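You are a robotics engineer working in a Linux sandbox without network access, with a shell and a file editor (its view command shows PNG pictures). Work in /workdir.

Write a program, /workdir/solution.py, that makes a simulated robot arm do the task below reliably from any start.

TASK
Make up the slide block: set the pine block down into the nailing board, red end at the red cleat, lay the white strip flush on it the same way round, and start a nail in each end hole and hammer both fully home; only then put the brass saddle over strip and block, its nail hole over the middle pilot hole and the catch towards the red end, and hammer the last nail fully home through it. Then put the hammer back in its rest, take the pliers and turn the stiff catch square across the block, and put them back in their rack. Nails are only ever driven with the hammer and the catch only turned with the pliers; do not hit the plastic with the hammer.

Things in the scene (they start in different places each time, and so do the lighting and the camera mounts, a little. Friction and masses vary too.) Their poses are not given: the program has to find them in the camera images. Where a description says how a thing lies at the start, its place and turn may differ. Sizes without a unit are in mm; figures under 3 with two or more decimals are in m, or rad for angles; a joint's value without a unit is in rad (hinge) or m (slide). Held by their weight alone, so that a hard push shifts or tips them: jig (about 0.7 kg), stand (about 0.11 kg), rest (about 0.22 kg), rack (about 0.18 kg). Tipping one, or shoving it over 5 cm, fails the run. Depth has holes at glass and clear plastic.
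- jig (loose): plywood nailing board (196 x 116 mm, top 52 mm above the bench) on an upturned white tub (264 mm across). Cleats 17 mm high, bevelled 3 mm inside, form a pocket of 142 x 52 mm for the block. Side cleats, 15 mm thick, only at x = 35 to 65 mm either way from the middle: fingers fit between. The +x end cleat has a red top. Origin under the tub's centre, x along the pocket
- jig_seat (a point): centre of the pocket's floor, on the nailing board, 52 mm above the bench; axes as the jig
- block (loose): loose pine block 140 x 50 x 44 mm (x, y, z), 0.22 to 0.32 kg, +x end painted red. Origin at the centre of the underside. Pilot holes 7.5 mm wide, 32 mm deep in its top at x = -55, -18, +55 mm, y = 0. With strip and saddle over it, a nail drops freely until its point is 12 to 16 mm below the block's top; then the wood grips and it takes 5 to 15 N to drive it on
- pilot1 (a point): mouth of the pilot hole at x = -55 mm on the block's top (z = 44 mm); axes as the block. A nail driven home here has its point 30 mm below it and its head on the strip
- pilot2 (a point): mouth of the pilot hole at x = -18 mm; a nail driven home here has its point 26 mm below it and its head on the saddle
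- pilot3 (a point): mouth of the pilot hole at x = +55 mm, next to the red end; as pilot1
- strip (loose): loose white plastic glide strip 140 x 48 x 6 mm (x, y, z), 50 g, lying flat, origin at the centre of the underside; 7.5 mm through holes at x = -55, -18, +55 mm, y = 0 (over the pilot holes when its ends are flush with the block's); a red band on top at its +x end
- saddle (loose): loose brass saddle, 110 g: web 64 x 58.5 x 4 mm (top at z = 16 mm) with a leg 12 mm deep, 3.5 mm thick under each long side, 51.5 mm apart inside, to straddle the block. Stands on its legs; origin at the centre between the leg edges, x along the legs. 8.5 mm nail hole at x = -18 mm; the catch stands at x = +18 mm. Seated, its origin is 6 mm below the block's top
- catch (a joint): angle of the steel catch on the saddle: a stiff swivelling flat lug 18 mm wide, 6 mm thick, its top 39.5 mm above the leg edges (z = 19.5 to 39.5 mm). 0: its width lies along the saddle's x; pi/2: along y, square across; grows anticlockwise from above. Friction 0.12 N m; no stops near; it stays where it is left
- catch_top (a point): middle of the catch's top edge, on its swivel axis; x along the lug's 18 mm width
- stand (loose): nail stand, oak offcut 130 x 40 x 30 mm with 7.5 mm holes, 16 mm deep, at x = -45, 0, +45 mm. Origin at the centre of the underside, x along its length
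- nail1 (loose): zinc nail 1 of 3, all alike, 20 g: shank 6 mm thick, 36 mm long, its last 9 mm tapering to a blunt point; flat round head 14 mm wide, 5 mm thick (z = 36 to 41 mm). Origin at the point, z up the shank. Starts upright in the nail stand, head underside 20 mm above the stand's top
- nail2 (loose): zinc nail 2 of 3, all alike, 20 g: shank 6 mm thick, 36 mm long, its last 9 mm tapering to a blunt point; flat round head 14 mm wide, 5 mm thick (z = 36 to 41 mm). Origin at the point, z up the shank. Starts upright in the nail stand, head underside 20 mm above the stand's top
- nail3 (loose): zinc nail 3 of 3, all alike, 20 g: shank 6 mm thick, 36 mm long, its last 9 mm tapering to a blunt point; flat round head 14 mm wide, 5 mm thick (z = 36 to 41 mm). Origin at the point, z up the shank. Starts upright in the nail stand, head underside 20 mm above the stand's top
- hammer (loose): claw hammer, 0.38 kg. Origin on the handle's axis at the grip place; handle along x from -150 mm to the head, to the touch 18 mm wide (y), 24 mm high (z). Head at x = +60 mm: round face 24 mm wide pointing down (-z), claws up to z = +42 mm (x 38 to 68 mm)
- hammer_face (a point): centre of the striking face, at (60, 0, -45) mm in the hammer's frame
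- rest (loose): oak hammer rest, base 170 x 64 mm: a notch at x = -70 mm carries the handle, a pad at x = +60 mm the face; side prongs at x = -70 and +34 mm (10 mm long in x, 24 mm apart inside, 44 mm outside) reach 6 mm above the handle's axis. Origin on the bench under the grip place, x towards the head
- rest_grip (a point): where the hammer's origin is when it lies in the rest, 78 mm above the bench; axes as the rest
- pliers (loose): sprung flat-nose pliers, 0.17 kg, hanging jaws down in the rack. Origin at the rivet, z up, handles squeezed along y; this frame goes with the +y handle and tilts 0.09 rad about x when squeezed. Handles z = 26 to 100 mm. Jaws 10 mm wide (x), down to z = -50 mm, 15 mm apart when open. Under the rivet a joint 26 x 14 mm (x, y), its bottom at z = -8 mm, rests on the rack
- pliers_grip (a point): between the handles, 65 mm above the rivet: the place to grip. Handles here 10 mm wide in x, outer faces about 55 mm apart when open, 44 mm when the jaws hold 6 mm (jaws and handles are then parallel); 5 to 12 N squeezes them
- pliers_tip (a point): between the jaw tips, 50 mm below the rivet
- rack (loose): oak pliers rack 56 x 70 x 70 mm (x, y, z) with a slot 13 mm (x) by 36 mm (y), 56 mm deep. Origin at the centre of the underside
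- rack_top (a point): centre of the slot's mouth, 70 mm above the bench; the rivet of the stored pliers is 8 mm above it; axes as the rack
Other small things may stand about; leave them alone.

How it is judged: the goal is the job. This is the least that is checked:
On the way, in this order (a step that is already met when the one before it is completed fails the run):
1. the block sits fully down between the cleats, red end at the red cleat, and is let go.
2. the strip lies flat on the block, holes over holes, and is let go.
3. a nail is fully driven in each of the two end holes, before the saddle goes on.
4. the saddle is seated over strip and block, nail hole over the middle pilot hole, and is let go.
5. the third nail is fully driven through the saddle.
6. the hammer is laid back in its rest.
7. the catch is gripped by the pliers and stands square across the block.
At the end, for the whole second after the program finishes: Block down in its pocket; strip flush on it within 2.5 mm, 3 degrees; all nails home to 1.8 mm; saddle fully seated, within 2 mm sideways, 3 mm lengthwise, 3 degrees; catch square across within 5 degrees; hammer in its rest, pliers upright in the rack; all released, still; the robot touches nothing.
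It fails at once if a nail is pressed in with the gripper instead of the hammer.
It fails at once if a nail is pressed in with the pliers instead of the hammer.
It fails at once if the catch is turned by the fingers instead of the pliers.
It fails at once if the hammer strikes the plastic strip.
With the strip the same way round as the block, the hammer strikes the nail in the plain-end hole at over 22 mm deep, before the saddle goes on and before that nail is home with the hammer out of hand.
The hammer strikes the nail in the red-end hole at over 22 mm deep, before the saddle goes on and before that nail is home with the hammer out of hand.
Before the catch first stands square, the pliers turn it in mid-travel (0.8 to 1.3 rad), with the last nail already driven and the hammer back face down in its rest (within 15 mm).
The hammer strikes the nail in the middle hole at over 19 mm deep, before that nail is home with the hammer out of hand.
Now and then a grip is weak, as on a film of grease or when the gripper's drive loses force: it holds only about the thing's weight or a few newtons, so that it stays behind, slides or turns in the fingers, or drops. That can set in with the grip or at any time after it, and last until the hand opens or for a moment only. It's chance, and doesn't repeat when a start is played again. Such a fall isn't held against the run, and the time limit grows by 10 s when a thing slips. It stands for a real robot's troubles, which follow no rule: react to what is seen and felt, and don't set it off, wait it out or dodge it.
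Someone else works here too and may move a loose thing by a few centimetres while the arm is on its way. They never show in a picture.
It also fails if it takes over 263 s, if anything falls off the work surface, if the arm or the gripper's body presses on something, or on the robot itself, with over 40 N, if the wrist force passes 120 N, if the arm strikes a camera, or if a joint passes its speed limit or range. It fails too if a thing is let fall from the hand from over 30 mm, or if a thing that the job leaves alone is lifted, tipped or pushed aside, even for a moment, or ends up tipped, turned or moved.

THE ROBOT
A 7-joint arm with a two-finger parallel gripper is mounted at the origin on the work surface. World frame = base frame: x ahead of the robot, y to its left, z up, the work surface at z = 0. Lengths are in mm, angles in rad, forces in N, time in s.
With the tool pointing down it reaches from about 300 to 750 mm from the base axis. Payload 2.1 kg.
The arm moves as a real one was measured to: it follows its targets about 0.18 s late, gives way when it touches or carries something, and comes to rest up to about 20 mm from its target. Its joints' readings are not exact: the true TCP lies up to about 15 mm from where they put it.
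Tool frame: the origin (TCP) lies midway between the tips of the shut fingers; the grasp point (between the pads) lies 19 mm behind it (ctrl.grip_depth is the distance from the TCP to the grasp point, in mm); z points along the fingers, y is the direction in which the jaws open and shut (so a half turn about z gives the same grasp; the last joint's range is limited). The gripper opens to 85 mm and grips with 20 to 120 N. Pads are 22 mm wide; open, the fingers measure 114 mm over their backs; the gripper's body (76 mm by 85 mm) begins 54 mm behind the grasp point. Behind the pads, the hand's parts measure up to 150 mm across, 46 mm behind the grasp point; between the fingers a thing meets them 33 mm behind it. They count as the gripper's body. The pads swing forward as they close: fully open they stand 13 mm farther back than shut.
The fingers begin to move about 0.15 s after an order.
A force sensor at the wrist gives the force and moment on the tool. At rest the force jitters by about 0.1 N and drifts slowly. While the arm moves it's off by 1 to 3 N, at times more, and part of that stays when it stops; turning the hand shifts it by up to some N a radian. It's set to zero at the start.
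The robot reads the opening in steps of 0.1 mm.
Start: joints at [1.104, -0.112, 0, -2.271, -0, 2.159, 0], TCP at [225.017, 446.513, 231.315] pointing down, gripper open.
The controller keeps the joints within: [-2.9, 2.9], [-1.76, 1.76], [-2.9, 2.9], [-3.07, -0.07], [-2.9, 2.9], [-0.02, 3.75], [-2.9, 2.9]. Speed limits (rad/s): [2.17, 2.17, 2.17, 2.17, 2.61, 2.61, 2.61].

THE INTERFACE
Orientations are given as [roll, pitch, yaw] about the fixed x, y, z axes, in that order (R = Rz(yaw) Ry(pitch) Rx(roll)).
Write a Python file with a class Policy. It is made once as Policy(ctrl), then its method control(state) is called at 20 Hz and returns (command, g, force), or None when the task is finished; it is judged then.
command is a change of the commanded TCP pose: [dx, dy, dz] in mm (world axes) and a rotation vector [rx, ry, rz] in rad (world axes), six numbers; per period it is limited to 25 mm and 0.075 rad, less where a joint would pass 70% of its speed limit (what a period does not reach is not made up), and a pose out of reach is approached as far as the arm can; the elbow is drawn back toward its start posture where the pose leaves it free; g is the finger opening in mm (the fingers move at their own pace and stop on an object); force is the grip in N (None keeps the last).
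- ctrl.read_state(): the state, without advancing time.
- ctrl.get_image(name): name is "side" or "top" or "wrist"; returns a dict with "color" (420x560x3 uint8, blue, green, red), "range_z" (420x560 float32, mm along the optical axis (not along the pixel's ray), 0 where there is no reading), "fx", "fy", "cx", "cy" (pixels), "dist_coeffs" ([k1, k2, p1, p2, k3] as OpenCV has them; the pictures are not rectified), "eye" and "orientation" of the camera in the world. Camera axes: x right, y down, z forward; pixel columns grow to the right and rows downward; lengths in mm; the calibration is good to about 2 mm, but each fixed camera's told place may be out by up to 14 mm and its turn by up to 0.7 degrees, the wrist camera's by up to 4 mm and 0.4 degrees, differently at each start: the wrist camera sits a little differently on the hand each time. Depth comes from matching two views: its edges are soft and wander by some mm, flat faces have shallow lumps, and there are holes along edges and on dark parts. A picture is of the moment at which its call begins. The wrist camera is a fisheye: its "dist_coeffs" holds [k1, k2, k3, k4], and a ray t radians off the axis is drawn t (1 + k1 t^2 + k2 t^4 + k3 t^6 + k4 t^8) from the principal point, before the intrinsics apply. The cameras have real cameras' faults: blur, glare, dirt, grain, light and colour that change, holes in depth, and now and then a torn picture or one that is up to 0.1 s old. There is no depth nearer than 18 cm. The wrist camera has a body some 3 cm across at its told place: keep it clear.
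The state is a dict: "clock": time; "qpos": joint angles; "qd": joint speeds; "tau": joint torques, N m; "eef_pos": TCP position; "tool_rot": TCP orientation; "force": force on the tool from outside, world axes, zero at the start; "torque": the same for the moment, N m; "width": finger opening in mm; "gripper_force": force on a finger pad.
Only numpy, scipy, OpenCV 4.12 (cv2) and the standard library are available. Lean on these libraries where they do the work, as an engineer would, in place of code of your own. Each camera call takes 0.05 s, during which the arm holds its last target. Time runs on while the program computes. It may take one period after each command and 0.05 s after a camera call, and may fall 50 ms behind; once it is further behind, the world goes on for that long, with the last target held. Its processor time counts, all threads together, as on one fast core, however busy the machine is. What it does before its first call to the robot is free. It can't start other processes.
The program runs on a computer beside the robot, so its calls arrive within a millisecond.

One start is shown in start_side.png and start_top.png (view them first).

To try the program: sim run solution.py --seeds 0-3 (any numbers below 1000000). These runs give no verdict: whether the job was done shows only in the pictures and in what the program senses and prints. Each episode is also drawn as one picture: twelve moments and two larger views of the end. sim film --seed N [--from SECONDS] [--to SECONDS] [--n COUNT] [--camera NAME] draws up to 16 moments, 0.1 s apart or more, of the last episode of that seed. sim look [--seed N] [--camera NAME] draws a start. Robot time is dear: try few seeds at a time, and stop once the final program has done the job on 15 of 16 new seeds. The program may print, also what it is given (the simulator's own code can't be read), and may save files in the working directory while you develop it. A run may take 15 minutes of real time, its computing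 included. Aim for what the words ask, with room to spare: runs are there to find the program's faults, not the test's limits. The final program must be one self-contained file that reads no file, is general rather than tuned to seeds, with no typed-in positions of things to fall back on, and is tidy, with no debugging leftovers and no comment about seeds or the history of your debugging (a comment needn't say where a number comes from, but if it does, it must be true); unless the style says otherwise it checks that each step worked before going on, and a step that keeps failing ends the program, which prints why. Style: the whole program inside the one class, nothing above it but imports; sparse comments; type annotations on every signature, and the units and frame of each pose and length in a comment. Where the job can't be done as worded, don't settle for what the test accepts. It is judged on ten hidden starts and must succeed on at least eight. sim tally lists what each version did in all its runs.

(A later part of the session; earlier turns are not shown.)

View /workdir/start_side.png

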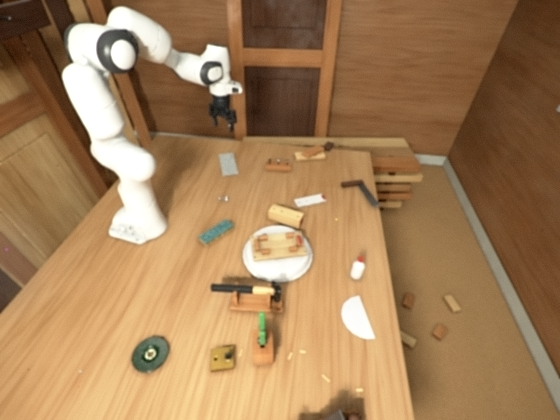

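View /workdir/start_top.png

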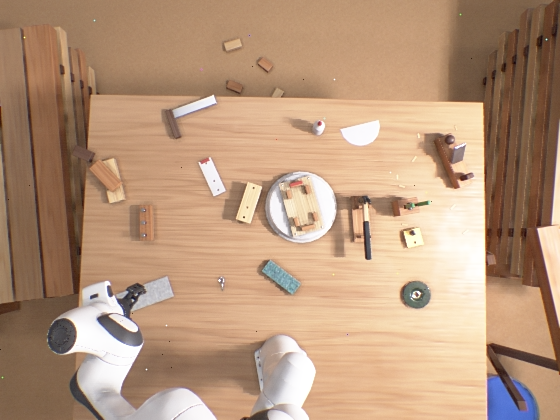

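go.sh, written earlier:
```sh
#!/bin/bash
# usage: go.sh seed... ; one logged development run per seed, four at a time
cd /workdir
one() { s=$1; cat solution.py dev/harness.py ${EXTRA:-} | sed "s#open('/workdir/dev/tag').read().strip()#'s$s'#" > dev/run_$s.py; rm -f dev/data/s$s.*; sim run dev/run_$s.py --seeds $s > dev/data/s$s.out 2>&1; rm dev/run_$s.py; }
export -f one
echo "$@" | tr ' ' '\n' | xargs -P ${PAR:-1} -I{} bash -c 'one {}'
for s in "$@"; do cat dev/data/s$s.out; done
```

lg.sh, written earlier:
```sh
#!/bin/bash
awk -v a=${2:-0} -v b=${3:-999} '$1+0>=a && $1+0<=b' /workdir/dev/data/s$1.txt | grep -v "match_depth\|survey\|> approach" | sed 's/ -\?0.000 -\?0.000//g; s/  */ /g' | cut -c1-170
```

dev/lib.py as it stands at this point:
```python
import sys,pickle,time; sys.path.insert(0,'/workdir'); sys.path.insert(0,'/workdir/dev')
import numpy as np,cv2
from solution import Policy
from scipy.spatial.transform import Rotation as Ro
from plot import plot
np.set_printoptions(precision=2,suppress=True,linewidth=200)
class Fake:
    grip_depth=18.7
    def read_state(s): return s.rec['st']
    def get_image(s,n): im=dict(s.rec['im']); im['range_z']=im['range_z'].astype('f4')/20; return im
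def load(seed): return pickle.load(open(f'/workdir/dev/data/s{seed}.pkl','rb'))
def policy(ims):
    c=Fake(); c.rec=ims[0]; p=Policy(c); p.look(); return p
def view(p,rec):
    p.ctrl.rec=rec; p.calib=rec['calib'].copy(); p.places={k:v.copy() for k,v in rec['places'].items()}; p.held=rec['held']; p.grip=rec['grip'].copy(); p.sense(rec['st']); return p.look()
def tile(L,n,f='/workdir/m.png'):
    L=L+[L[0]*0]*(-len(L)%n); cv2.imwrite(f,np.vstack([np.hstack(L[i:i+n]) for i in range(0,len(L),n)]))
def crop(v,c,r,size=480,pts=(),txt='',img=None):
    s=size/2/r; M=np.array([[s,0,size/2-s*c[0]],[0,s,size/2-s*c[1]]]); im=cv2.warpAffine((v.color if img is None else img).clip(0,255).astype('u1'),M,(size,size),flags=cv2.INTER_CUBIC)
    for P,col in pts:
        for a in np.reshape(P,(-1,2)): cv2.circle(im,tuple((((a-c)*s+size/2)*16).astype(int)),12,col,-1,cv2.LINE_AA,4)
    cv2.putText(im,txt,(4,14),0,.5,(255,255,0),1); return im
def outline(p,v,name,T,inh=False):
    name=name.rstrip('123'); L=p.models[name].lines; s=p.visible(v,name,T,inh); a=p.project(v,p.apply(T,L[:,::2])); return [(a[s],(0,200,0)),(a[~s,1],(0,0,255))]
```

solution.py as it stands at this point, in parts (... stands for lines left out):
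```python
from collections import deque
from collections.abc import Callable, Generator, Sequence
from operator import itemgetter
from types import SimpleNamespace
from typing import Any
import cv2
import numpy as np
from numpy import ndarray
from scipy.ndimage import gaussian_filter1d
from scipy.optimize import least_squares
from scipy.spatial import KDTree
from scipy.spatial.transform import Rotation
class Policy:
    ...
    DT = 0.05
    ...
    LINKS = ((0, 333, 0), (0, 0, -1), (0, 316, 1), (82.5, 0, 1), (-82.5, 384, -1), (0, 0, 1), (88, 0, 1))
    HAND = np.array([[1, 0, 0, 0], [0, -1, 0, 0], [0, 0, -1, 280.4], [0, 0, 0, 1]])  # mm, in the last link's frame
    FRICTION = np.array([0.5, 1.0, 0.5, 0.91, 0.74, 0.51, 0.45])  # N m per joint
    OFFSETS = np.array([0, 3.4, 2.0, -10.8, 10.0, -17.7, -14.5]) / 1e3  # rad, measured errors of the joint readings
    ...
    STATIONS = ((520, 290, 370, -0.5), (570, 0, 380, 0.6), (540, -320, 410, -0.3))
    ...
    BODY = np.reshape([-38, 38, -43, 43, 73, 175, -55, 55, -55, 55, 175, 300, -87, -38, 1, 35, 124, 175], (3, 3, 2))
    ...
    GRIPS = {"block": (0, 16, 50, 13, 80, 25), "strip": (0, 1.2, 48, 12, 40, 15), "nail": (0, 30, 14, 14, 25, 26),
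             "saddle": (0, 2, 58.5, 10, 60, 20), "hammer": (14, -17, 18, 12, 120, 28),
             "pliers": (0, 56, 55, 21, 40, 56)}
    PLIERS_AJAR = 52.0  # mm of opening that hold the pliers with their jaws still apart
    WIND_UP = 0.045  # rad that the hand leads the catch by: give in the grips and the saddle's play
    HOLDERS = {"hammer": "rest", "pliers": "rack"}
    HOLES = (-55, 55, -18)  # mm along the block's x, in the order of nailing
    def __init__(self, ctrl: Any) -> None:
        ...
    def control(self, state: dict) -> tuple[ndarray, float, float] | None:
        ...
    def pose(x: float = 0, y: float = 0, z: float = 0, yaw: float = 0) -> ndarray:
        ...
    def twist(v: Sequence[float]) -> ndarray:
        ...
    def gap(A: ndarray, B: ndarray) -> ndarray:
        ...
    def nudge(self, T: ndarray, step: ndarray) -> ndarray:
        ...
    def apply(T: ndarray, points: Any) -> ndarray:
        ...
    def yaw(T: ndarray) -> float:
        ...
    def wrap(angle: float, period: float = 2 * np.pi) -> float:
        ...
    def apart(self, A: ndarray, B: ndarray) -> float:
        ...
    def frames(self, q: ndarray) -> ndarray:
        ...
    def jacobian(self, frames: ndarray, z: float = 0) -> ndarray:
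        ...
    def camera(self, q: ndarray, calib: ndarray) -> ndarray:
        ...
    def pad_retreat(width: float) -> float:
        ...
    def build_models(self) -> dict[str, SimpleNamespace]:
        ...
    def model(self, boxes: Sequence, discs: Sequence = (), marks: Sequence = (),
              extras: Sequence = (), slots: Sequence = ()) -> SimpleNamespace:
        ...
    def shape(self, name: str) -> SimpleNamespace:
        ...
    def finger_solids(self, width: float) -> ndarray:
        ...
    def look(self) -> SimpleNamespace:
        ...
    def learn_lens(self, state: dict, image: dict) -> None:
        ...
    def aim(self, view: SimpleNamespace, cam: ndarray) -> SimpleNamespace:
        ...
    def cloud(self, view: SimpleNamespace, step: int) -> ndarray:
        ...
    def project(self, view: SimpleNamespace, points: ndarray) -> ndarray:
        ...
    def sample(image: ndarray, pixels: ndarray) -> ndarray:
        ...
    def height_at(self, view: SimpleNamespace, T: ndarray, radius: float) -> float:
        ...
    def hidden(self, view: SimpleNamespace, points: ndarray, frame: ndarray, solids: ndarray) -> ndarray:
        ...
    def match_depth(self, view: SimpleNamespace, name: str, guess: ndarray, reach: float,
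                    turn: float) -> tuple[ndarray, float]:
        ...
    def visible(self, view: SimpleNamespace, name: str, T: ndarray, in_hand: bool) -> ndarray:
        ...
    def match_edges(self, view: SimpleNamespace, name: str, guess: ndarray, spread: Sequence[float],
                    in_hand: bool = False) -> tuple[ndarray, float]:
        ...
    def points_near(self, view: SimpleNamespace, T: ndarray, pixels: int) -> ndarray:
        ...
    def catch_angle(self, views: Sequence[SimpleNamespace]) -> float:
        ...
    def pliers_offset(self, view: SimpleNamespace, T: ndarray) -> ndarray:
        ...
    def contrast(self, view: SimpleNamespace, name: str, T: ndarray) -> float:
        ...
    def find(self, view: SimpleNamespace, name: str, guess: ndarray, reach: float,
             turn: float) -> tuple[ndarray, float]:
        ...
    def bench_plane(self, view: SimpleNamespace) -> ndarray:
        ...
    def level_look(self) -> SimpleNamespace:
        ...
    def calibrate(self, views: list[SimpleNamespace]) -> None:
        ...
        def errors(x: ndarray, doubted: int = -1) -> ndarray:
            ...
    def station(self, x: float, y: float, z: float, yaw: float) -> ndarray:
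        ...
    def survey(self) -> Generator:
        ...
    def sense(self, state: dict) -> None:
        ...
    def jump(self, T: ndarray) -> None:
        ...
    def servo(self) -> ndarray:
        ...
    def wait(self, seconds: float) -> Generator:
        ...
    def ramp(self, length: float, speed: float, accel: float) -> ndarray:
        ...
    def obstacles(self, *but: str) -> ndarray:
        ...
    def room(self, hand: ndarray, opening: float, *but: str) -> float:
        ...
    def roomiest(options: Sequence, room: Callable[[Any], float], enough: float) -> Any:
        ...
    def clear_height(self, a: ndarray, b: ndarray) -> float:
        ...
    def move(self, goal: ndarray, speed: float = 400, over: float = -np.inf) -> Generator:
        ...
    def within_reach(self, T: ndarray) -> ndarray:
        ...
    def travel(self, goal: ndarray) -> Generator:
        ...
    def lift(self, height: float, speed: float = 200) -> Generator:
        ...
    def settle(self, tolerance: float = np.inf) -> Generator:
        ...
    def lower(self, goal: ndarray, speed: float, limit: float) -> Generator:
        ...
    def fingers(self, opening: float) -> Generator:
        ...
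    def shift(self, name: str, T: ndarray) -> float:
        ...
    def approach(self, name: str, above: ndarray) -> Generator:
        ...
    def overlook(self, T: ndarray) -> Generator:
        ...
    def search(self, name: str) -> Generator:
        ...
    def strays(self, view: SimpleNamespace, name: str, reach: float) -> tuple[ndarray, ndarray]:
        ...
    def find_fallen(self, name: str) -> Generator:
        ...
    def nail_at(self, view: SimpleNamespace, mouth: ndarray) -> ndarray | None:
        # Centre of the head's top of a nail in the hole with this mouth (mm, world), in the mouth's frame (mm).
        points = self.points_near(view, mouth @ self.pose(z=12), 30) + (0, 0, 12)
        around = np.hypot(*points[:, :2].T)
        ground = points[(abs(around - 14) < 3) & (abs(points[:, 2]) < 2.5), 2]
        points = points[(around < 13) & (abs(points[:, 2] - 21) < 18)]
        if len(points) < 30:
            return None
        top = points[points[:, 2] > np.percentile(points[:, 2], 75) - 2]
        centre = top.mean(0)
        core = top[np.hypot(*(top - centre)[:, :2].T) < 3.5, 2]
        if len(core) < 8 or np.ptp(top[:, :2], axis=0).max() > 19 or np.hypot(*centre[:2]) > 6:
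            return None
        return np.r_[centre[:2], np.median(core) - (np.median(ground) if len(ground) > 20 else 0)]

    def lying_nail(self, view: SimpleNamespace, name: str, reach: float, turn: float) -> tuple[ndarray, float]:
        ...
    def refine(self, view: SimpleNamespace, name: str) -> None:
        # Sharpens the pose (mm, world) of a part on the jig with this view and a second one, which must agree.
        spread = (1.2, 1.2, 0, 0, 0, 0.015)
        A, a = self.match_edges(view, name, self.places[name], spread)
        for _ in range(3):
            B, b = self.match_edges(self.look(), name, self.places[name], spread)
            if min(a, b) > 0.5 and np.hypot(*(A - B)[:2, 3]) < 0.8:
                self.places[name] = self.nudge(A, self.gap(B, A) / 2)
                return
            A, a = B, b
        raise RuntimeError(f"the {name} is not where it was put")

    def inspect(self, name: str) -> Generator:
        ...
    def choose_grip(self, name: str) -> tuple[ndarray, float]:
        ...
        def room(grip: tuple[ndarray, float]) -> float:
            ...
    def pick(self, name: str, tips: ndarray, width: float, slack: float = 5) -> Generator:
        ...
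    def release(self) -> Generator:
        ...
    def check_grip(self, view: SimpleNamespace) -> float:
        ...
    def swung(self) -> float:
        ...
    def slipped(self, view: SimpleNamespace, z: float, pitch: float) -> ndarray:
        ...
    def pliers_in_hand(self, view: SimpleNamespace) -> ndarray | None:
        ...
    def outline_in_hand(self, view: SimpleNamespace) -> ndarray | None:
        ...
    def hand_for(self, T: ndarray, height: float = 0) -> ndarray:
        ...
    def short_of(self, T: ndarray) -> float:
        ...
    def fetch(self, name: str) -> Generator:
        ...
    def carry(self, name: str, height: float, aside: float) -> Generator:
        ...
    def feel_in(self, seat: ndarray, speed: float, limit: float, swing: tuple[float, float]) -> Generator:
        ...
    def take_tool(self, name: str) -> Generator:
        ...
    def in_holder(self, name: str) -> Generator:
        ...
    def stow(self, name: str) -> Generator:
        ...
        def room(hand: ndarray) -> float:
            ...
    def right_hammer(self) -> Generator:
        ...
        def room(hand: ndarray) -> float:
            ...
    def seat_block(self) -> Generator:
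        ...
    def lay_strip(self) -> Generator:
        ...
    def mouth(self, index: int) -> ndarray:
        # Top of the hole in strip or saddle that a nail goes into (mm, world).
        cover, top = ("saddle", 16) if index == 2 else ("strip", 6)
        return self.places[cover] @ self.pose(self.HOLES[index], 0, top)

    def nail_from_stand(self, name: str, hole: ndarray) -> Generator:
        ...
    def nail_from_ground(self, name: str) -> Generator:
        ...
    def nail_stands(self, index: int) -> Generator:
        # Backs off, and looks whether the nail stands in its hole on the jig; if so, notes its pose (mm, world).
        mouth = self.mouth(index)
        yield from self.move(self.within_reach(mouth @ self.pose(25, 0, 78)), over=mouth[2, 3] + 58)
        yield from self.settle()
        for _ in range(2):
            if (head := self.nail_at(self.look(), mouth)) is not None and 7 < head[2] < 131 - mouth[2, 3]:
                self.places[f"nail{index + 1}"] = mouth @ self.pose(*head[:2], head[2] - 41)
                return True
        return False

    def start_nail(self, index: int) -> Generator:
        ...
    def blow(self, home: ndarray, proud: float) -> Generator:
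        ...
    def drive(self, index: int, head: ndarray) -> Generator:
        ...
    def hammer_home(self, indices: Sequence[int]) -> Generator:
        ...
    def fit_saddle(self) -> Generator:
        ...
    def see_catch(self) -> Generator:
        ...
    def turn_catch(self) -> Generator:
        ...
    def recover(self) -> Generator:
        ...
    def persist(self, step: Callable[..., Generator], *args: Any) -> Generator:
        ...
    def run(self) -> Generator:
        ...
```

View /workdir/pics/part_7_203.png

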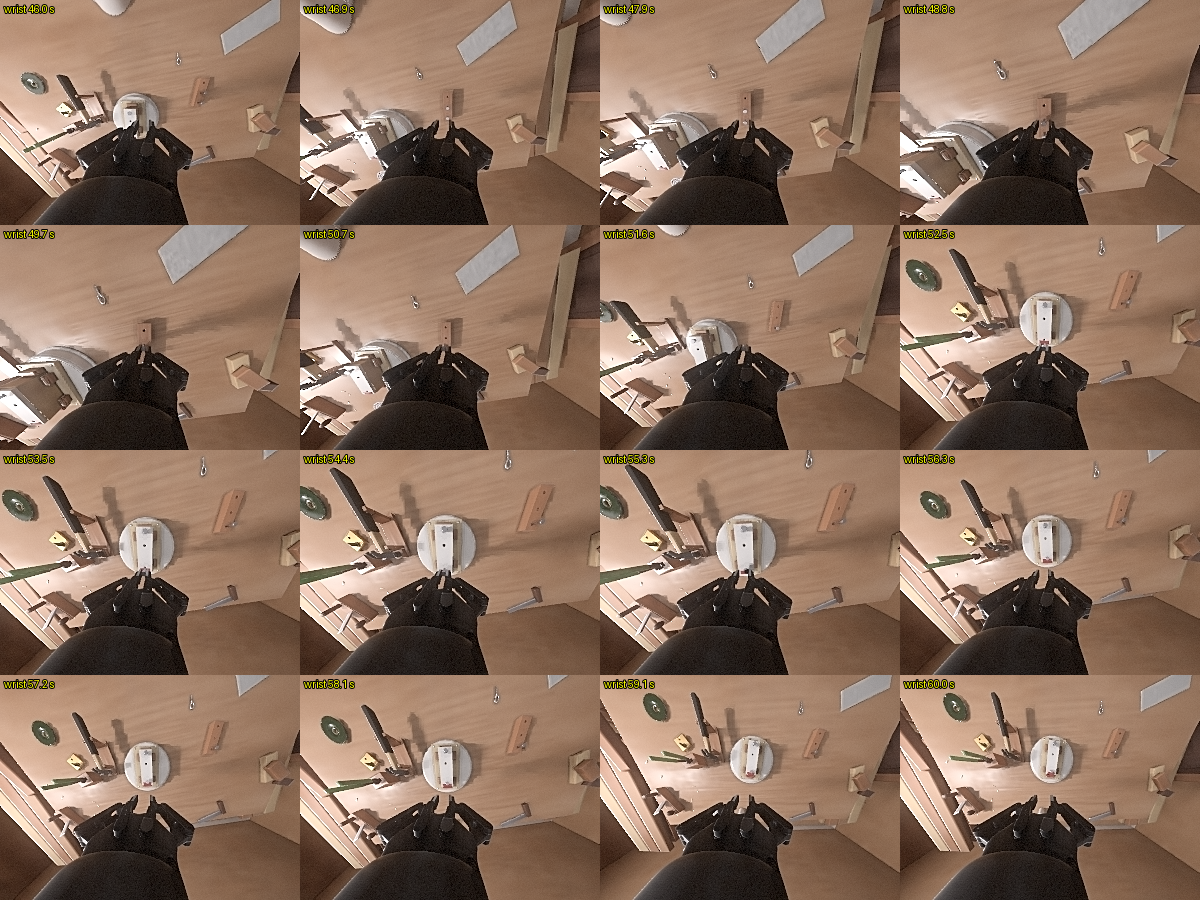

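```bash
cd /workdir && cat > dev/short.py <<'E'
def _run(self):
    yield from self.persist(self.survey)
    yield from self.persist(self.seat_block)
    yield from self.persist(self.lay_strip)
    yield from self.persist(self.start_nail, 0)
    yield from self.start_nail(1)
Policy.run=_run
E
EXTRA=dev/short.py dev/go.sh 203; dev/lg.sh 203 34 70 | grep -v "match_edges\|settle"
```

```text
seed 203: ran (56.98 s, 0.58 s of it while the program computed)
  peaks (forces smoothed over 0.04 s; joint_speed as a share of its limit): {'wrist_N': 8.82, 'joint_speed': 0.52}; upsets: ['block was moved 23 mm at 10.8 s']
  printed:
    Stopped: nail2 is not standing in its hole
seed 203 drawn, picture: /workdir/pics/film_42_203.png
1 run
 36.03 #18 look _run/start_nail/nail_from_stand/approach
 36.03 find (stand) -> ([416.77 308.01 -0.00 | -0.239] 0.99)
 36.03 nail_at ([373.04 318.65 30.00 | -0.239]) -> [-0.51 -0.06 24.84]
 36.03 > pick (nail1 [0.00 0.00 30.00 | 0.000] 14)
 37.28 lower ([372.74 318.29 44.29 | -0.239] 110 6) -> False z 44.81 err [ 0.6 -0.21 0.52] [ 0.77 -0.42 0.54] F [-0.36 0.66 0.47] w 28.0 0.0
 37.98 fingers (0) -> None z 44.34 err [ 0.41 -0.26 0.06] [-1.66 -1.59 -3.22] F [-0.31 0.56 0.77] w 11.6 24.4
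 38.58 #19 look _run/start_nail/nail_from_stand/pick
 38.58 grip nail1 [-0.52 0.00 -30.34 | 0.000 0.002 0.000] 0
 41.23 #20 look _run/start_nail/approach
 41.23 find (jig) -> ([487.17 -31.55 -0.00 | -0.162] 0.97)
 41.23 #21 look _run/start_nail/refine
 43.28 lower ([434.22 -25.33 120.34 | 0.000 -0.002 -0.166] 28 2.5) -> False z 120.41 err [-0.18 -0.11 0.07] [-0.02 0.37 -0.39] F [-0.07 0.57 0.02] w 11.6 24.3
 43.53 release () -> None z 120.44 err [-0.15 -0.11 0.1 ] [-0.04 0.27 -0.24] F [-0.1 0.7 -0.03] w 24.3 0.0
 43.53 > nail_stands (0)
 44.63 #22 look _run/start_nail/nail_stands
 44.63 nail_at ([433.77 -25.25 102.00 | -0.166]) -> [-0.25 4.99 14.41]
 44.63 > start_nail (1)
 44.63 > nail_from_stand (nail2 [0.00 0.00 30.00 | 0.000])
 46.83 #23 look _run/start_nail/nail_from_stand/approach
 46.83 find (stand) -> ([417.37 308.26 -0.00 | -0.231] 0.999)
 46.83 nail_at ([417.37 308.26 30.00 | -0.231]) -> [-0.7 0.19 24.97]
 46.83 > pick (nail2 [0.00 0.00 30.00 | 0.000] 14)
 48.08 lower ([416.64 307.89 44.29 | -0.231] 110 6) -> False z 45.16 err [0.51 0.03 0.87] [ 0.42 -1.14 0.3 ] F [-0.08 0.47 0.38] w 28.0 0.0
 48.83 fingers (0) -> None z 44.37 err [ 0.27 -0.12 0.08] [-1.82 -1.55 -2.17] F [-0.53 0.98 0.86] w 11.6 24.3
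 49.48 #24 look _run/start_nail/nail_from_stand/pick
 49.48 grip nail2 [-0.35 0.00 -30.37 | -0.000 0.002 -0.000] 0
 52.18 #25 look _run/start_nail/approach
 52.18 find (jig) -> ([488.34 -32.21 -0.00 | -0.159] 0.985)
 52.18 #26 look _run/start_nail/refine
 54.23 lower ([542.62 -44.71 120.37 | 0.000 -0.002 -0.194] 28 2.5) -> False z 120.21 err [-0.15 0.52 -0.16] [0.4 0.65 0.99] F [-0.01 0.63 -0.17] w 11.6 24.3
 54.48 release () -> None z 120.14 err [-0.15 0.62 -0.23] [1.71 0.59 0.52] F [-0.05 0.57 0.34] w 24.3 0.0
 54.48 > nail_stands (1)
 55.58 #27 look _run/start_nail/nail_stands
 55.58 nail_at ([542.34 -44.65 102.00 | -0.194]) -> None
 55.58 #28 look _run/start_nail/nail_stands
 55.58 nail_at ([542.34 -44.65 102.00 | -0.194]) -> None
 55.58 !! start_nail nail2 is not standing in its hole
```

```bash
cd /workdir && dev/lg.sh 203 17 70 | grep "match_edges (strip\|match_edges (block\|find (strip\|find (block"; cat dev/sh.py; cat > dev/n1.py <<'E'
from lib import *
log,ims=load(sys.argv[1]); p=policy(ims); out=[]
for i in map(int,sys.argv[2:]):
    v=view(p,ims[i]); S=p.places['jig']@p.pose(0,0,102)
    g=np.dstack([*np.meshgrid(np.linspace(-45,45,360),np.linspace(-90,90,720)),np.zeros((720,360))])[...,[1,0,2]]
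    px=p.project(v,p.apply(S,g)); im=p.sample(v.color,px).clip(0,255).astype('u1'); h=p.sample(v.height,np.rint(px))[...,0]
    d=cv2.applyColorMap(np.nan_to_num(np.clip((h-96)/28*255,0,255)).astype('u1'),cv2.COLORMAP_JET); d[np.isnan(h)]=0
    B=np.linalg.inv(S)@p.places['strip']; c=p.apply(B,[(-70,-24,0),(70,-24,0),(70,24,0),(-70,24,0)])
    cv2.polylines(im,[np.c_[(c[:,1]+45)*4,(c[:,0]+90)*4].astype(int)],1,(0,255,0)); cv2.putText(im,str(i),(4,16),0,.6,(0,0,255),2); out+=[im,d]
tile(out,len(out),'/workdir/m.png')
E
python3 dev/n1.py 203 22 26 27
```

View /workdir/m.png

```text
 17.88 match_edges (block [488.78 -34.27 101.94 | -0.156] [1.2 0.8 0.4 0. 0.01 0.01]) -> ([488.90 -34.32 101.52 | -0.162] 0.853)
 21.78 match_edges (block [488.49 -33.37 52.00 | -0.177]) -> ([488.72 -33.45 52.00 | -0.160] 0.946)
 21.78 find (block) -> ([488.72 -33.45 52.00 | -0.160] 1)
 21.78 match_edges (block [488.72 -33.45 52.00 | -0.160]) -> ([488.71 -33.46 52.00 | -0.160] 0.964)
 21.78 match_edges (block [488.72 -33.45 52.00 | -0.160]) -> ([488.78 -33.46 52.00 | -0.160] 0.982)
 24.53 match_edges (strip [580.45 363.53 0.00 | -0.249]) -> ([580.43 364.05 -0.00 | -0.241] 1)
 24.53 find (strip) -> ([580.43 364.05 -0.00 | -0.241] 1)
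 26.98 match_edges (strip [581.16 364.75 14.76 | 0.001 -0.000 -0.241] [1.2 0.8 0.4 0. 0.01 0.01]) -> ([581.02 364.51 14.91 | 0.001 -0.000 -0.238] 0.833)
 29.88 match_edges (strip [552.09 -43.54 121.87 | -0.160] [1.2 0.8 0.4 0. 0.01 0.01]) -> ([552.13 -43.51 121.94 | 0.000 0.001 -0.163] 1)
 29.88 match_edges (block [488.74 -33.46 52.00 | -0.160]) -> ([488.50 -34.19 52.00 | -0.165] 0.8)
 29.88 match_edges (block [488.74 -33.46 52.00 | -0.160]) -> ([488.53 -34.15 52.00 | -0.165] 0.8)
 33.78 match_edges (strip [487.91 -34.36 96.00 | -0.172]) -> ([488.25 -34.24 96.00 | -0.165] 1)
 33.78 find (strip) -> ([488.25 -34.24 96.00 | -0.165] 1)
 33.78 match_edges (strip [488.25 -34.24 96.00 | -0.165]) -> ([488.25 -34.24 96.00 | -0.165] 1)
 33.78 match_edges (strip [488.25 -34.24 96.00 | -0.165]) -> ([488.31 -34.31 96.00 | -0.167] 1)
 41.23 match_edges (strip [488.28 -34.28 96.00 | -0.166]) -> ([487.99 -34.35 96.00 | -0.166] 1)
 41.23 match_edges (strip [488.28 -34.28 96.00 | -0.166]) -> ([488.03 -34.36 96.00 | -0.166] 1)
 52.18 match_edges (strip [488.01 -34.36 96.00 | -0.166]) -> ([488.40 -34.02 96.00 | -0.194] 0.978)
 52.18 match_edges (strip [488.01 -34.36 96.00 | -0.166]) -> ([488.35 -34.02 96.00 | -0.194] 0.978)
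from lib import *
log,ims=load(sys.argv[1]); p=policy(ims); out=[]
for a in sys.argv[2:]:
    a=a.split(':'); i=int(a[0].rstrip('dr')); v=view(p,ims[i]); pts=[]
    for n,T in p.places.items():
        if n==p.held: T=v.hand@p.grip
        if np.hypot(*(T-v.hand)[:2,3])<160 and not (n=='block' and p.places['strip'][2,3]>50 and p.held!='strip'): pts+=outline(p,v,n,T,n==p.held)
    c,r=(np.array([275,190]),150) if len(a)==1 else (np.array([float(a[1]),float(a[2])]),float(a[3]))
    img=None
    if 'd' in a[0]:
        lo,hi=(float(a[4]),float(a[5])) if len(a)>4 else (-5,135)
        img=cv2.applyColorMap(np.clip((np.nan_to_num(v.height)-lo)/(hi-lo)*255,0,255).astype('u1'),cv2.COLORMAP_TURBO); img[np.isnan(v.height)]=0
    out.append(crop(v,c,r,640,pts if a[0][-1].isdigit() else (),'%d %s'%(i,ims[i]['tag']),img))
tile(out,3,'/workdir/m2.png')
```

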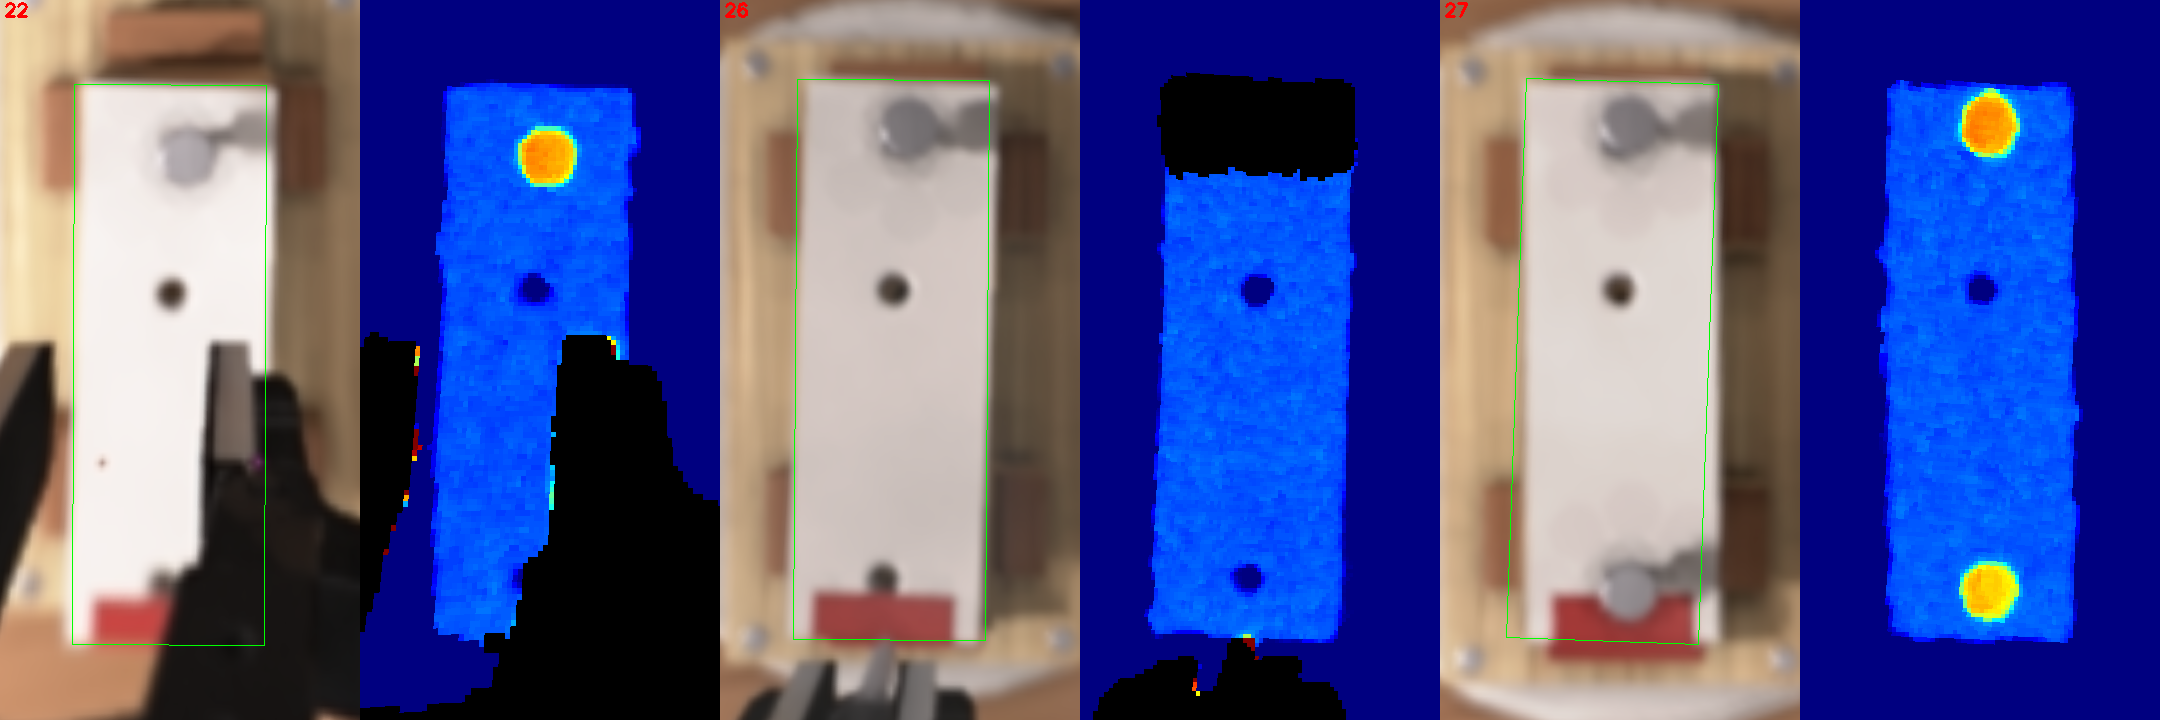

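```bash
cd /workdir && cat > dev/n2.py <<'E'
from lib import *
for s in sys.argv[1:]:
    log,ims=load(s); p=policy(ims); row=[]; last=''
    for r in ims:
        t=r['tag']; 
        if r['places'].get('strip',np.eye(4))[2,3]<90: continue
        if not (t.endswith('start_nail/refine') or t.endswith('nail_stands') or t.endswith('hammer_home/approach') or t.endswith('fit_saddle/refine') or t.endswith('see_catch/approach') or t.endswith('lay_strip/inspect')): continue
        v=view(p,r); B=p.places['block']@p.pose(z=44)
        if 'saddle' in p.places and p.places['saddle'][2,3]>80 or p.held=='hammer': T=p.places['strip']
        else: T=p.find(v,'strip',p.places['strip'],12,.15)[0]
        T,f=p.match_edges(v,'strip',T,(1.5,1.5,0,0,0,.02))
        e=p.apply(np.linalg.inv(B)@T,[(-55,0,0),(55,0,0)])
        row.append('%s x%.1f y%.1f,%.1f'%(t.split('/')[-2][:4]+t.split('/')[-1][:1],e[0,0],e[0,1],e[1,1]))
    print(s,' | '.join(row))
E
python3 dev/n2.py 203 100 101 102 103 12 21 31 37 9 7
```

```text
203 lay_i x-55.3 y-0.1,-0.1 | starr x-55.4 y-0.2,0.6 | starn x-55.4 y1.7,-1.6 | starr x-55.2 y1.8,-1.5 | starn x-55.0 y1.6,3.0 | starn x-55.0 y1.6,3.0
100 lay_i x-55.0 y0.3,0.3 | starr x-55.2 y0.2,0.4 | starn x-55.3 y1.0,-0.1 | starr x-55.1 y0.9,-0.1 | starn x-55.0 y0.8,1.0 | hamma x-54.9 y0.7,1.1 | hamma x-54.7 y1.4,0.4 | fit_r x-61.3 y1.4,0.9 | starr x-54.8 y1.2,0.6 | starn x-54.8 y1.3,0.6 | hamma x-53.3 y1.3,0.6 | hamma x-54.4 y1.2,0.4 | see_a x-54.8 y1.5,0.5 | see_a x-54.0 y1.6,1.4
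101 lay_i x-55.0 y0.2,0.7 | starr x-55.2 y0.1,0.5 | starn x-55.0 y0.6,0.1 | starr x-55.2 y0.6,0.3 | starn x-55.1 y0.5,1.3 | hamma x-55.0 y0.5,1.2 | hamma x-54.3 y1.0,1.2 | fit_r x-61.3 y1.1,1.5 | starr x-54.3 y0.9,1.8 | starn x-54.2 y1.0,1.4 | hamma x-54.0 y0.9,1.1 | hamma x-54.1 y0.8,1.2 | see_a x-54.3 y0.9,1.2 | see_a x-53.8 y0.9,2.6
102 lay_i x-54.7 y0.3,0.1 | starr x-54.9 y0.3,0.2 | starn x-54.9 y1.5,-0.8 | starr x-54.6 y1.4,-0.9 | starn x-54.4 y1.2,1.1 | hamma x-54.3 y1.4,0.7 | hamma x-54.3 y0.6,0.8 | fit_r x-54.5 y0.6,1.2 | starr x-54.5 y0.6,1.9 | starn x-54.3 y0.7,1.3 | hamma x-54.1 y0.4,0.9 | hamma x-54.1 y0.3,0.8 | see_a x-54.4 y0.5,0.9 | see_a x-53.5 y0.6,1.2
103 lay_i x-55.4 y-0.1,0.1 | starr x-55.8 y-0.3,0.7 | starn x-55.7 y1.3,-1.3 | starr x-55.4 y1.4,-1.1 | starn x-55.2 y1.0,1.0 | hamma x-55.2 y1.2,0.8 | hamma x-53.4 y0.6,0.8 | fit_r x-60.7 y0.9,0.8 | starr x-54.7 y0.7,1.6 | starn x-53.6 y0.8,1.1 | hamma x-53.3 y0.6,0.6 | hamma x-53.3 y0.7,0.7 | see_a x-53.6 y0.8,0.9 | see_a x-53.0 y0.3,0.9
12 lay_i x-55.1 y0.0,0.5 | starr x-55.4 y-0.0,-0.7 | starn x-55.3 y1.3,-0.4 | starr x-55.2 y1.4,-0.4 | starn x-55.3 y1.3,0.4 | hamma x-55.1 y1.4,0.5 | hamma x-54.9 y1.1,1.1 | fit_r x-55.1 y1.0,1.0 | starr x-55.7 y1.0,0.9 | starn x-54.3 y1.1,0.9 | hamma x-54.8 y1.3,0.8 | hamma x-54.1 y1.3,0.7 | see_a x-54.2 y1.2,0.9 | see_a x-54.1 y0.3,2.6
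21 lay_i x-55.1 y-0.1,-0.3 | starr x-55.2 y-0.1,0.5 | starn x-55.2 y0.4,-0.5 | starr x-55.1 y0.4,-0.6 | starn x-54.8 y0.4,-0.3 | hamma x-54.9 y0.4,-0.1 | hamma x-54.5 y0.8,0.3 | fit_r x-54.6 y1.0,0.5 | starr x-54.7 y0.9,0.8 | starn x-54.5 y0.8,0.4 | hamma x-54.5 y0.8,0.2 | hamma x-54.4 y0.8,0.2 | see_a x-54.3 y0.7,0.5 | see_a x-53.9 y0.5,0.9
31 lay_i x-55.3 y-0.1,0.3 | starr x-55.4 y-0.2,0.5 | starn x-55.3 y0.6,-0.5 | starr x-55.4 y0.7,-0.3 | starn x-55.2 y0.5,1.2 | hamma x-55.3 y0.7,1.2 | hamma x-54.6 y0.8,0.3 | fit_r x-54.9 y0.7,0.5 | starr x-54.7 y0.5,1.1 | starn x-54.6 y0.5,0.5 | hamma x-54.3 y0.6,0.1 | hamma x-54.4 y0.6,0.2 | see_a x-54.5 y0.6,0.6 | see_a x-54.6 y0.3,1.4
37 lay_i x-55.0 y0.0,-0.8 | starr x-55.3 y-0.1,-0.9 | starn x-55.2 y0.9,-1.4 | starr x-55.0 y0.9,-1.6 | starn x-55.0 y0.9,0.2 | hamma x-54.7 y1.1,-0.1 | hamma x-54.5 y0.6,0.2 | fit_r x-62.3 y0.7,0.6 | starr x-54.8 y0.6,0.3 | starn x-54.6 y0.7,0.3 | hamma x-54.5 y0.6,0.1 | hamma x-54.5 y0.5,0.2 | see_a x-54.7 y0.5,0.2 | see_a x-54.3 y-0.2,0.2
9 lay_i x-54.5 y-0.1,0.1 | starr x-54.9 y-0.1,-0.1 | starn x-54.8 y0.5,-0.4 | starr x-54.7 y0.5,-0.3 | starn x-54.5 y0.7,1.3 | hamma x-54.6 y0.8,1.7 | hamma x-54.0 y1.2,1.7 | fit_r x-63.2 y0.9,1.6 | starr x-55.1 y0.9,0.5 | starn x-53.8 y0.9,1.7 | hamma x-53.8 y1.0,1.5 | hamma x-53.7 y1.1,1.5 | see_a x-54.0 y1.1,1.4 | see_a x-53.9 y0.4,1.4
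7 lay_i x-55.3 y0.1,0.2 | starr x-55.5 y0.0,-0.0 | starn x-55.4 y0.6,-0.1 | starr x-55.3 y0.8,-0.3 | starn x-55.2 y0.6,1.6 | hamma x-55.3 y0.6,1.7 | hamma x-54.6 y0.5,0.9 | fit_r x-54.9 y0.6,1.2 | starr x-54.9 y0.5,1.4 | starn x-54.8 y0.6,1.1 | hamma x-54.4 y0.6,0.9 | hamma x-54.4 y0.5,1.0 | see_a x-54.6 y0.6,1.1 | see_a x-54.1 y-0.1,1.5
```

```bash
cd /workdir && for s in 0 1 2 5 7 8 9 12 21 31 37 100 101 102 103; do echo -n "$s: "; grep -A1 "look.*\(nail_stands\|start_nail$\)" dev/data/s$s.txt | grep "nail_at" | sed 's/.*-> //' | tr '\n' ' '; echo -n " || "; grep "nail_at" dev/data/s$s.txt | sed 's/.*-> //' | awk '{gsub(/[\[\]]/,""); if ($3<7) printf "%s ", $3}'; echo; done
```

```text
0: [-0.12  3.66 14.7 ] [ 0.6   3.21 14.99] [-0.09  2.66  9.54]  || 4.99 4.79 5.35 
1: [-1.21  3.15 14.39] [-0.51  4.33 12.96] [0.05 2.54 9.9 ]  || 5. 4.56 5.11 
2: [-0.15  3.68 14.59] [-0.25  4.04 14.71] [-1.13  3.56  9.96]  || 4.78 4.73 5.09 
5: [-0.82  2.78 14.41] [ 1.3   4.34 12.87] [-0.54  1.86  9.38]  || 4.68 4.6 4.73 
7: [-0.22  2.92 14.56] [ 0.8   4.7  12.94] [1.3  2.74 9.57]  || 4.96 5.03 5.2 
8: [-0.09  3.76 14.72] [-1.41  4.4  13.75] [ 1.49  2.9  10.3 ]  || 5.09 4.84 5.11 
9: [ 0.1   3.02 14.73] [-0.03  4.02 13.89] [ 0.18  1.83 10.49]  || 4.97 4.71 5.4 
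12: [-1.31  4.27 14.37] [-2.54  2.76 14.19] [ 0.77  1.93 10.07]  || 5.75 4.92 5.44 
21: [ 0.    2.83 14.87] [-0.18  2.08 15.08] [ 1.16  2.45 10.01]  || 5.23 4.97 5.41 
31: [ 0.41  2.98 14.82] [-0.01  4.25 12.91] [1.36 2.95 9.72]  || 4.92 4.89 4.97 
37: [-0.08  3.76 14.68] [-0.57  4.34 14.54] [-0.55  2.75 10.27]  || 5.06 4.82 4.88 
100: [-0.34  3.27 14.42] [-1.4   3.69 12.46] [-1.91  2.68  9.19]  || 5.27 4.75 5.6 
101: [-0.61  2.99 14.87] [-1.1   4.06 13.98] [-0.24  3.06  9.74]  || 4.78 4.69 5.14 
102: [ 0.06  4.28 14.7 ] [-0.22  4.68 14.55] [1.03 2.55 9.32]  || 5.04 4.81 5.26 
103: [-0.31  4.27 13.99] [-0.49  4.58 14.13] [-0.44  2.71 10.48]  || 5.01 4.7 5.
```

```bash
cd /workdir && python3 - <<'E'
s=open('solution.py').read()
def rep(a,b):
    global s
    assert s.count(a)==1,(s.count(a),a)
    s=s.replace(a,b)
rep("points = points[(around < 13) & (abs(points[:, 2] - 21) < 18)]","points = points[(around < 19) & (abs(points[:, 2] - 21) < 18)]")
rep("np.hypot(*centre[:2]) > 6:","np.hypot(*centre[:2]) > 11:")
rep('''        # Top of the hole in strip or saddle that a nail goes into (mm, world).
        cover, top = ("saddle", 16) if index == 2 else ("strip", 6)
        return self.places[cover] @ self.pose(self.HOLES[index], 0, top)
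''','''        # Where a nail goes in, on top of strip or saddle (mm, world). A started nail leans and shifts the loose
        # strip, so this is taken midway between the hole in the cover and the one under it.
        cover, under, top = ("saddle", "strip", 16) if index == 2 else ("strip", "block", 6)
        upper, lower = (self.places[name] @ self.pose(self.HOLES[index], 0, top) for name in (cover, under))
        return self.nudge(upper, self.gap(lower, upper) * (0.5, 0.5, 0, 0, 0, 0.5))
''')
rep("        spread = (1.2, 1.2, 0, 0, 0, 0.015)\n","        spread = np.multiply((1.2, 1.2, 0, 0, 0, 0.015), 1 + self.attempt / 2)\n")
rep("and 7 < head[2] < 131 - mouth[2, 3]","and head[2] < 131 - mouth[2, 3]")
open('solution.py','w').write(s)
E
cat > dev/n3.py <<'E'
from lib import *
for s in sys.argv[1:]:
    log,ims=load(s); p=policy(ims); row=[]
    for r in ims:
        t=r['tag']
        if t.endswith('nail_stands') or t.endswith('hammer_home/approach'):
            v=view(p,r); sad=p.places['saddle'][2,3]>80
            row.append(t[-6:]+' '+' '.join(str(None if (h:=p.nail_at(v,p.mouth(i))) is None else h.round(1)) for i in ((2,) if sad else (0,1))))
        if t.endswith('nail_from_stand/approach'):
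            v=view(p,r); row.append('stand '+' '.join(str(None if (h:=p.nail_at(v,p.places['stand']@p.pose(x,0,30))) is None else h.round(1)) for x in (-45,0,45)))
    print(s,*row,sep='\n   ')
E
python3 dev/n3.py 203 100 102 12
```

```text
203
   stand [-3.  -0.  24.9] [-3.   0.2 24.7] [-3.7 -0.1 24.7]
   stands [-0.4  4.9 14.4] None
   stand None [-0.2  0.6 25. ] None
   stands [ 0.1  3.6 14.6] [-0.7  5.8 12.8]
   stands [-0.2  3.6 14.9] [-0.7  5.7 12.9]
100
   stand [ 1.7  1.2 24.8] None None
   stands [-0.4  3.3 14.4] None
   stand None [-0.9 -0.2 24.7] [-0.9 -0.3 24.9]
   stands [ 2.5  4.2 14.1] [-1.4  3.6 12.4]
   proach [ 0.4  2.9 14.4] [-1.   3.3 12.3]
   proach [0.4 0.6 5.3] [0.9 0.  4.8]
   stand None None [-1.2 -0.3 24.8]
   stands [-1.3  2.3  9.2]
   proach [-1.3  2.5  9.2]
   proach [0.  0.8 5.6]
102
   stand [-2.5  1.6 25.1] None [-5.8 -0.5 25.2]
   stands [ 0.1  4.4 14.7] None
   stand None [-0.1 -0.5 24.7] [-0.8  0.6 24.9]
   stands [ 0.3  3.4 14.3] [ 0.   4.2 14.6]
   proach [-0.2  3.2 14.7] [-0.6  4.1 14.6]
   proach [ 0.1 -0.5  5. ] [0.6 0.8 4.8]
   stand None None [-0.7 -0.4 25.2]
   stands [1.6 2.4 9.3]
   proach [1.9 2.2 9.5]
   proach [0.1 0.9 5.2]
12
   stand [-1.2  1.3 24.9] [-1.8  1.3 24.8] None
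   stands [-1.5  4.3 14.4] None
   stand None [-0.7  0.6 24.8] None
   stands [ 0.2  4.4 14.5] [-2.6  2.6 14.2]
   proach [-1.5  3.3 14.6] [-2.2  2.7 14.5]
   proach [1.2 0.  5.8] [1.1 0.4 4.9]
   stand None None [ 0.7 -0.4 24.9]
   stands [ 1.2  2.1 10.1]
   proach [ 2.   1.7 10.1]
   proach [1.8 0.1 5.5]
```

```bash
cd /workdir && python3 - <<'E'
s=open('solution.py').read()
a=s.index("        around = np.hypot(*points[:, :2].T)\n        ground"); b=s.index("        top = points[points[:, 2] > np.percentile(points[:, 2], 75) - 2]")
s=s[:a]+'''        ground = points[(abs(np.hypot(*points[:, :2].T) - 14) < 3) & (abs(points[:, 2]) < 2.5), 2]
        points, centre = points[abs(points[:, 2] - 21) < 18], np.zeros(3)
        for radius in (17, 11):
            points = points[np.hypot(*(points - centre)[:, :2].T) < radius]
            if len(points) < 30:
                return None
            centre = np.median(points, axis=0)
'''+s[b:]
s=s.replace("np.hypot(*centre[:2]) > 11:","np.hypot(*centre[:2]) > 10:")
open('solution.py','w').write(s)
E
cat > dev/n3.py <<'E'
from lib import *
f=lambda h:'None' if h is None else '%.1f/%.1f'%(np.hypot(*h[:2]),h[2])
for s in sys.argv[1:]:
    log,ims=load(s); p=policy(ims); row=[]; k=0
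    for r in ims:
        t=r['tag']
        if t.endswith('nail_stands') or t.endswith('hammer_home/approach'):
            v=view(p,r); sad=p.places['saddle'][2,3]>80
            row.append(t[-6]+' '+' '.join(f(p.nail_at(v,p.mouth(i))) for i in ((2,) if sad else (0,1))))
        if t.endswith('nail_from_stand/approach'):
            v=view(p,r); S=p.find(v,'stand',p.places['stand'],72,.5)[0]; x=(np.linalg.inv(S)@v.hand)[0,3]-20; x=45*round(x/45)
            row.append('S '+f(p.nail_at(v,S@p.pose(x,0,30))))
    print(s,*row,sep=' | ')
E
python3 dev/n3.py 203 100 101 102 103 12 21 31 37 9 7 6; sed -n '/def nail_at/,/def lying/p' solution.py
```

```text
203 | S 0.5/24.8 | s 4.9/14.4 None | S 0.8/24.9 | s 3.6/14.6 5.8/12.8 | s 3.6/14.9 5.8/12.9
100 | S 0.9/24.8 | s 3.4/14.4 None | S 1.4/24.7 | s 4.8/14.1 3.9/12.4 | p 2.9/14.4 3.4/12.3 | p 0.7/5.3 0.9/4.8 | S 2.0/24.8 | s 2.6/9.2 | p 2.8/9.2 | p 0.8/5.6
101 | S 0.5/24.8 | s 3.1/14.9 None | S 0.9/24.8 | s 4.1/14.3 4.4/14.0 | p 2.3/14.9 3.9/14.1 | p 1.4/4.8 1.4/4.7 | S 1.2/24.8 | s 2.8/9.7 | p 2.3/9.9 | p 1.2/5.1
102 | S 0.2/25.1 | s 4.4/14.7 None | S 0.8/24.7 | s 3.4/14.3 4.2/14.6 | p 3.2/14.7 4.2/14.6 | p 0.6/5.0 0.9/4.8 | S 0.8/25.2 | s 2.9/9.3 | p 2.9/9.5 | p 0.9/5.2
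103 | S 0.6/24.8 | s 4.2/14.0 None | S 0.7/24.5 | s 3.5/14.0 4.1/14.2 | p 3.2/14.3 3.9/14.9 | p 1.4/5.0 2.5/4.7 | S 2.0/24.9 | s 2.6/10.5 | p 2.2/10.6 | p 0.9/5.0
12 | S 0.7/24.9 | s 4.5/14.4 None | S 0.5/24.8 | s 4.3/14.5 3.7/14.2 | p 3.6/14.6 3.5/14.5 | p 1.2/5.8 1.2/4.9 | S 2.7/24.9 | s 2.4/10.1 | p 2.6/10.1 | p 1.8/5.5
21 | S 0.3/24.8 | s 2.8/14.9 None | S 1.1/24.5 | s 5.2/13.8 1.7/15.1 | p 2.4/15.0 2.0/15.1 | p 0.6/5.2 1.2/4.9 | S 1.1/24.8 | s 3.0/10.0 | p 2.7/10.0 | p 0.6/5.4
31 | S 0.9/24.6 | s 2.9/14.8 None | S 0.9/24.5 | s 5.0/13.9 4.1/12.9 | p 2.4/14.8 3.9/13.0 | p 1.3/4.9 1.4/4.9 | S 0.9/24.6 | s 2.9/9.7 | p 2.8/9.8 | p 1.2/5.0
37 | S 1.1/24.8 | s 3.7/14.7 None | S 1.1/25.1 | s 3.0/14.6 3.6/14.5 | p 3.2/14.7 3.4/14.4 | p 0.8/5.1 1.0/4.8 | S 1.5/25.0 | s 2.4/10.3 | p 2.1/10.6 | p 1.0/4.9
9 | S 1.0/25.1 | s 2.9/14.7 None | S 0.8/25.1 | s None 3.8/13.9 | p 2.4/14.7 3.7/14.2 | p 1.8/5.0 1.9/4.7 | S 0.7/24.9 | s 1.9/10.5 | p 2.4/10.6 | p 1.0/5.4
7 | S 0.3/24.9 | s 3.0/14.5 None | S 1.4/24.6 | S 1.8/24.4 | s 4.1/14.1 4.6/12.9 | p 2.3/14.4 4.2/13.1 | p 1.0/5.0 1.5/5.0 | S 1.4/24.7 | s 2.8/9.6 | p 2.7/9.8 | p 1.2/5.2
6 | S 0.6/24.6 | S None | s 3.5/14.9 None | S 1.9/24.5 | s None 3.4/14.4 | p 2.7/14.9 3.2/14.5 | p 0.8/5.0 1.0/4.8 | S 1.0/25.0 | S 0.7/24.7 | s 2.2/10.8
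    def nail_at(self, view: SimpleNamespace, mouth: ndarray) -> ndarray | None:
        # Centre of the head's top of a nail in the hole with this mouth (mm, world), in the mouth's frame (mm).
        points = self.points_near(view, mouth @ self.pose(z=12), 30) + (0, 0, 12)
        ground = points[(abs(np.hypot(*points[:, :2].T) - 14) < 3) & (abs(points[:, 2]) < 2.5), 2]
        points, centre = points[abs(points[:, 2] - 21) < 18], np.zeros(3)
        for radius in (17, 11):
            points = points[np.hypot(*(points - centre)[:, :2].T) < radius]
            if len(points) < 30:
                return None
            centre = np.median(points, axis=0)
        top = points[points[:, 2] > np.percentile(points[:, 2], 75) - 2]
        centre = top.mean(0)
        core = top[np.hypot(*(top - centre)[:, :2].T) < 3.5, 2]
        if len(core) < 8 or np.ptp(top[:, :2], axis=0).max() > 19 or np.hypot(*centre[:2]) > 10:
            return None
        return np.r_[centre[:2], np.median(core) - (np.median(ground) if len(ground) > 20 else 0)]

    def lying_nail(self, view: SimpleNamespace, name: str, reach: float, turn: float) -> tuple[ndarray, float]:
```

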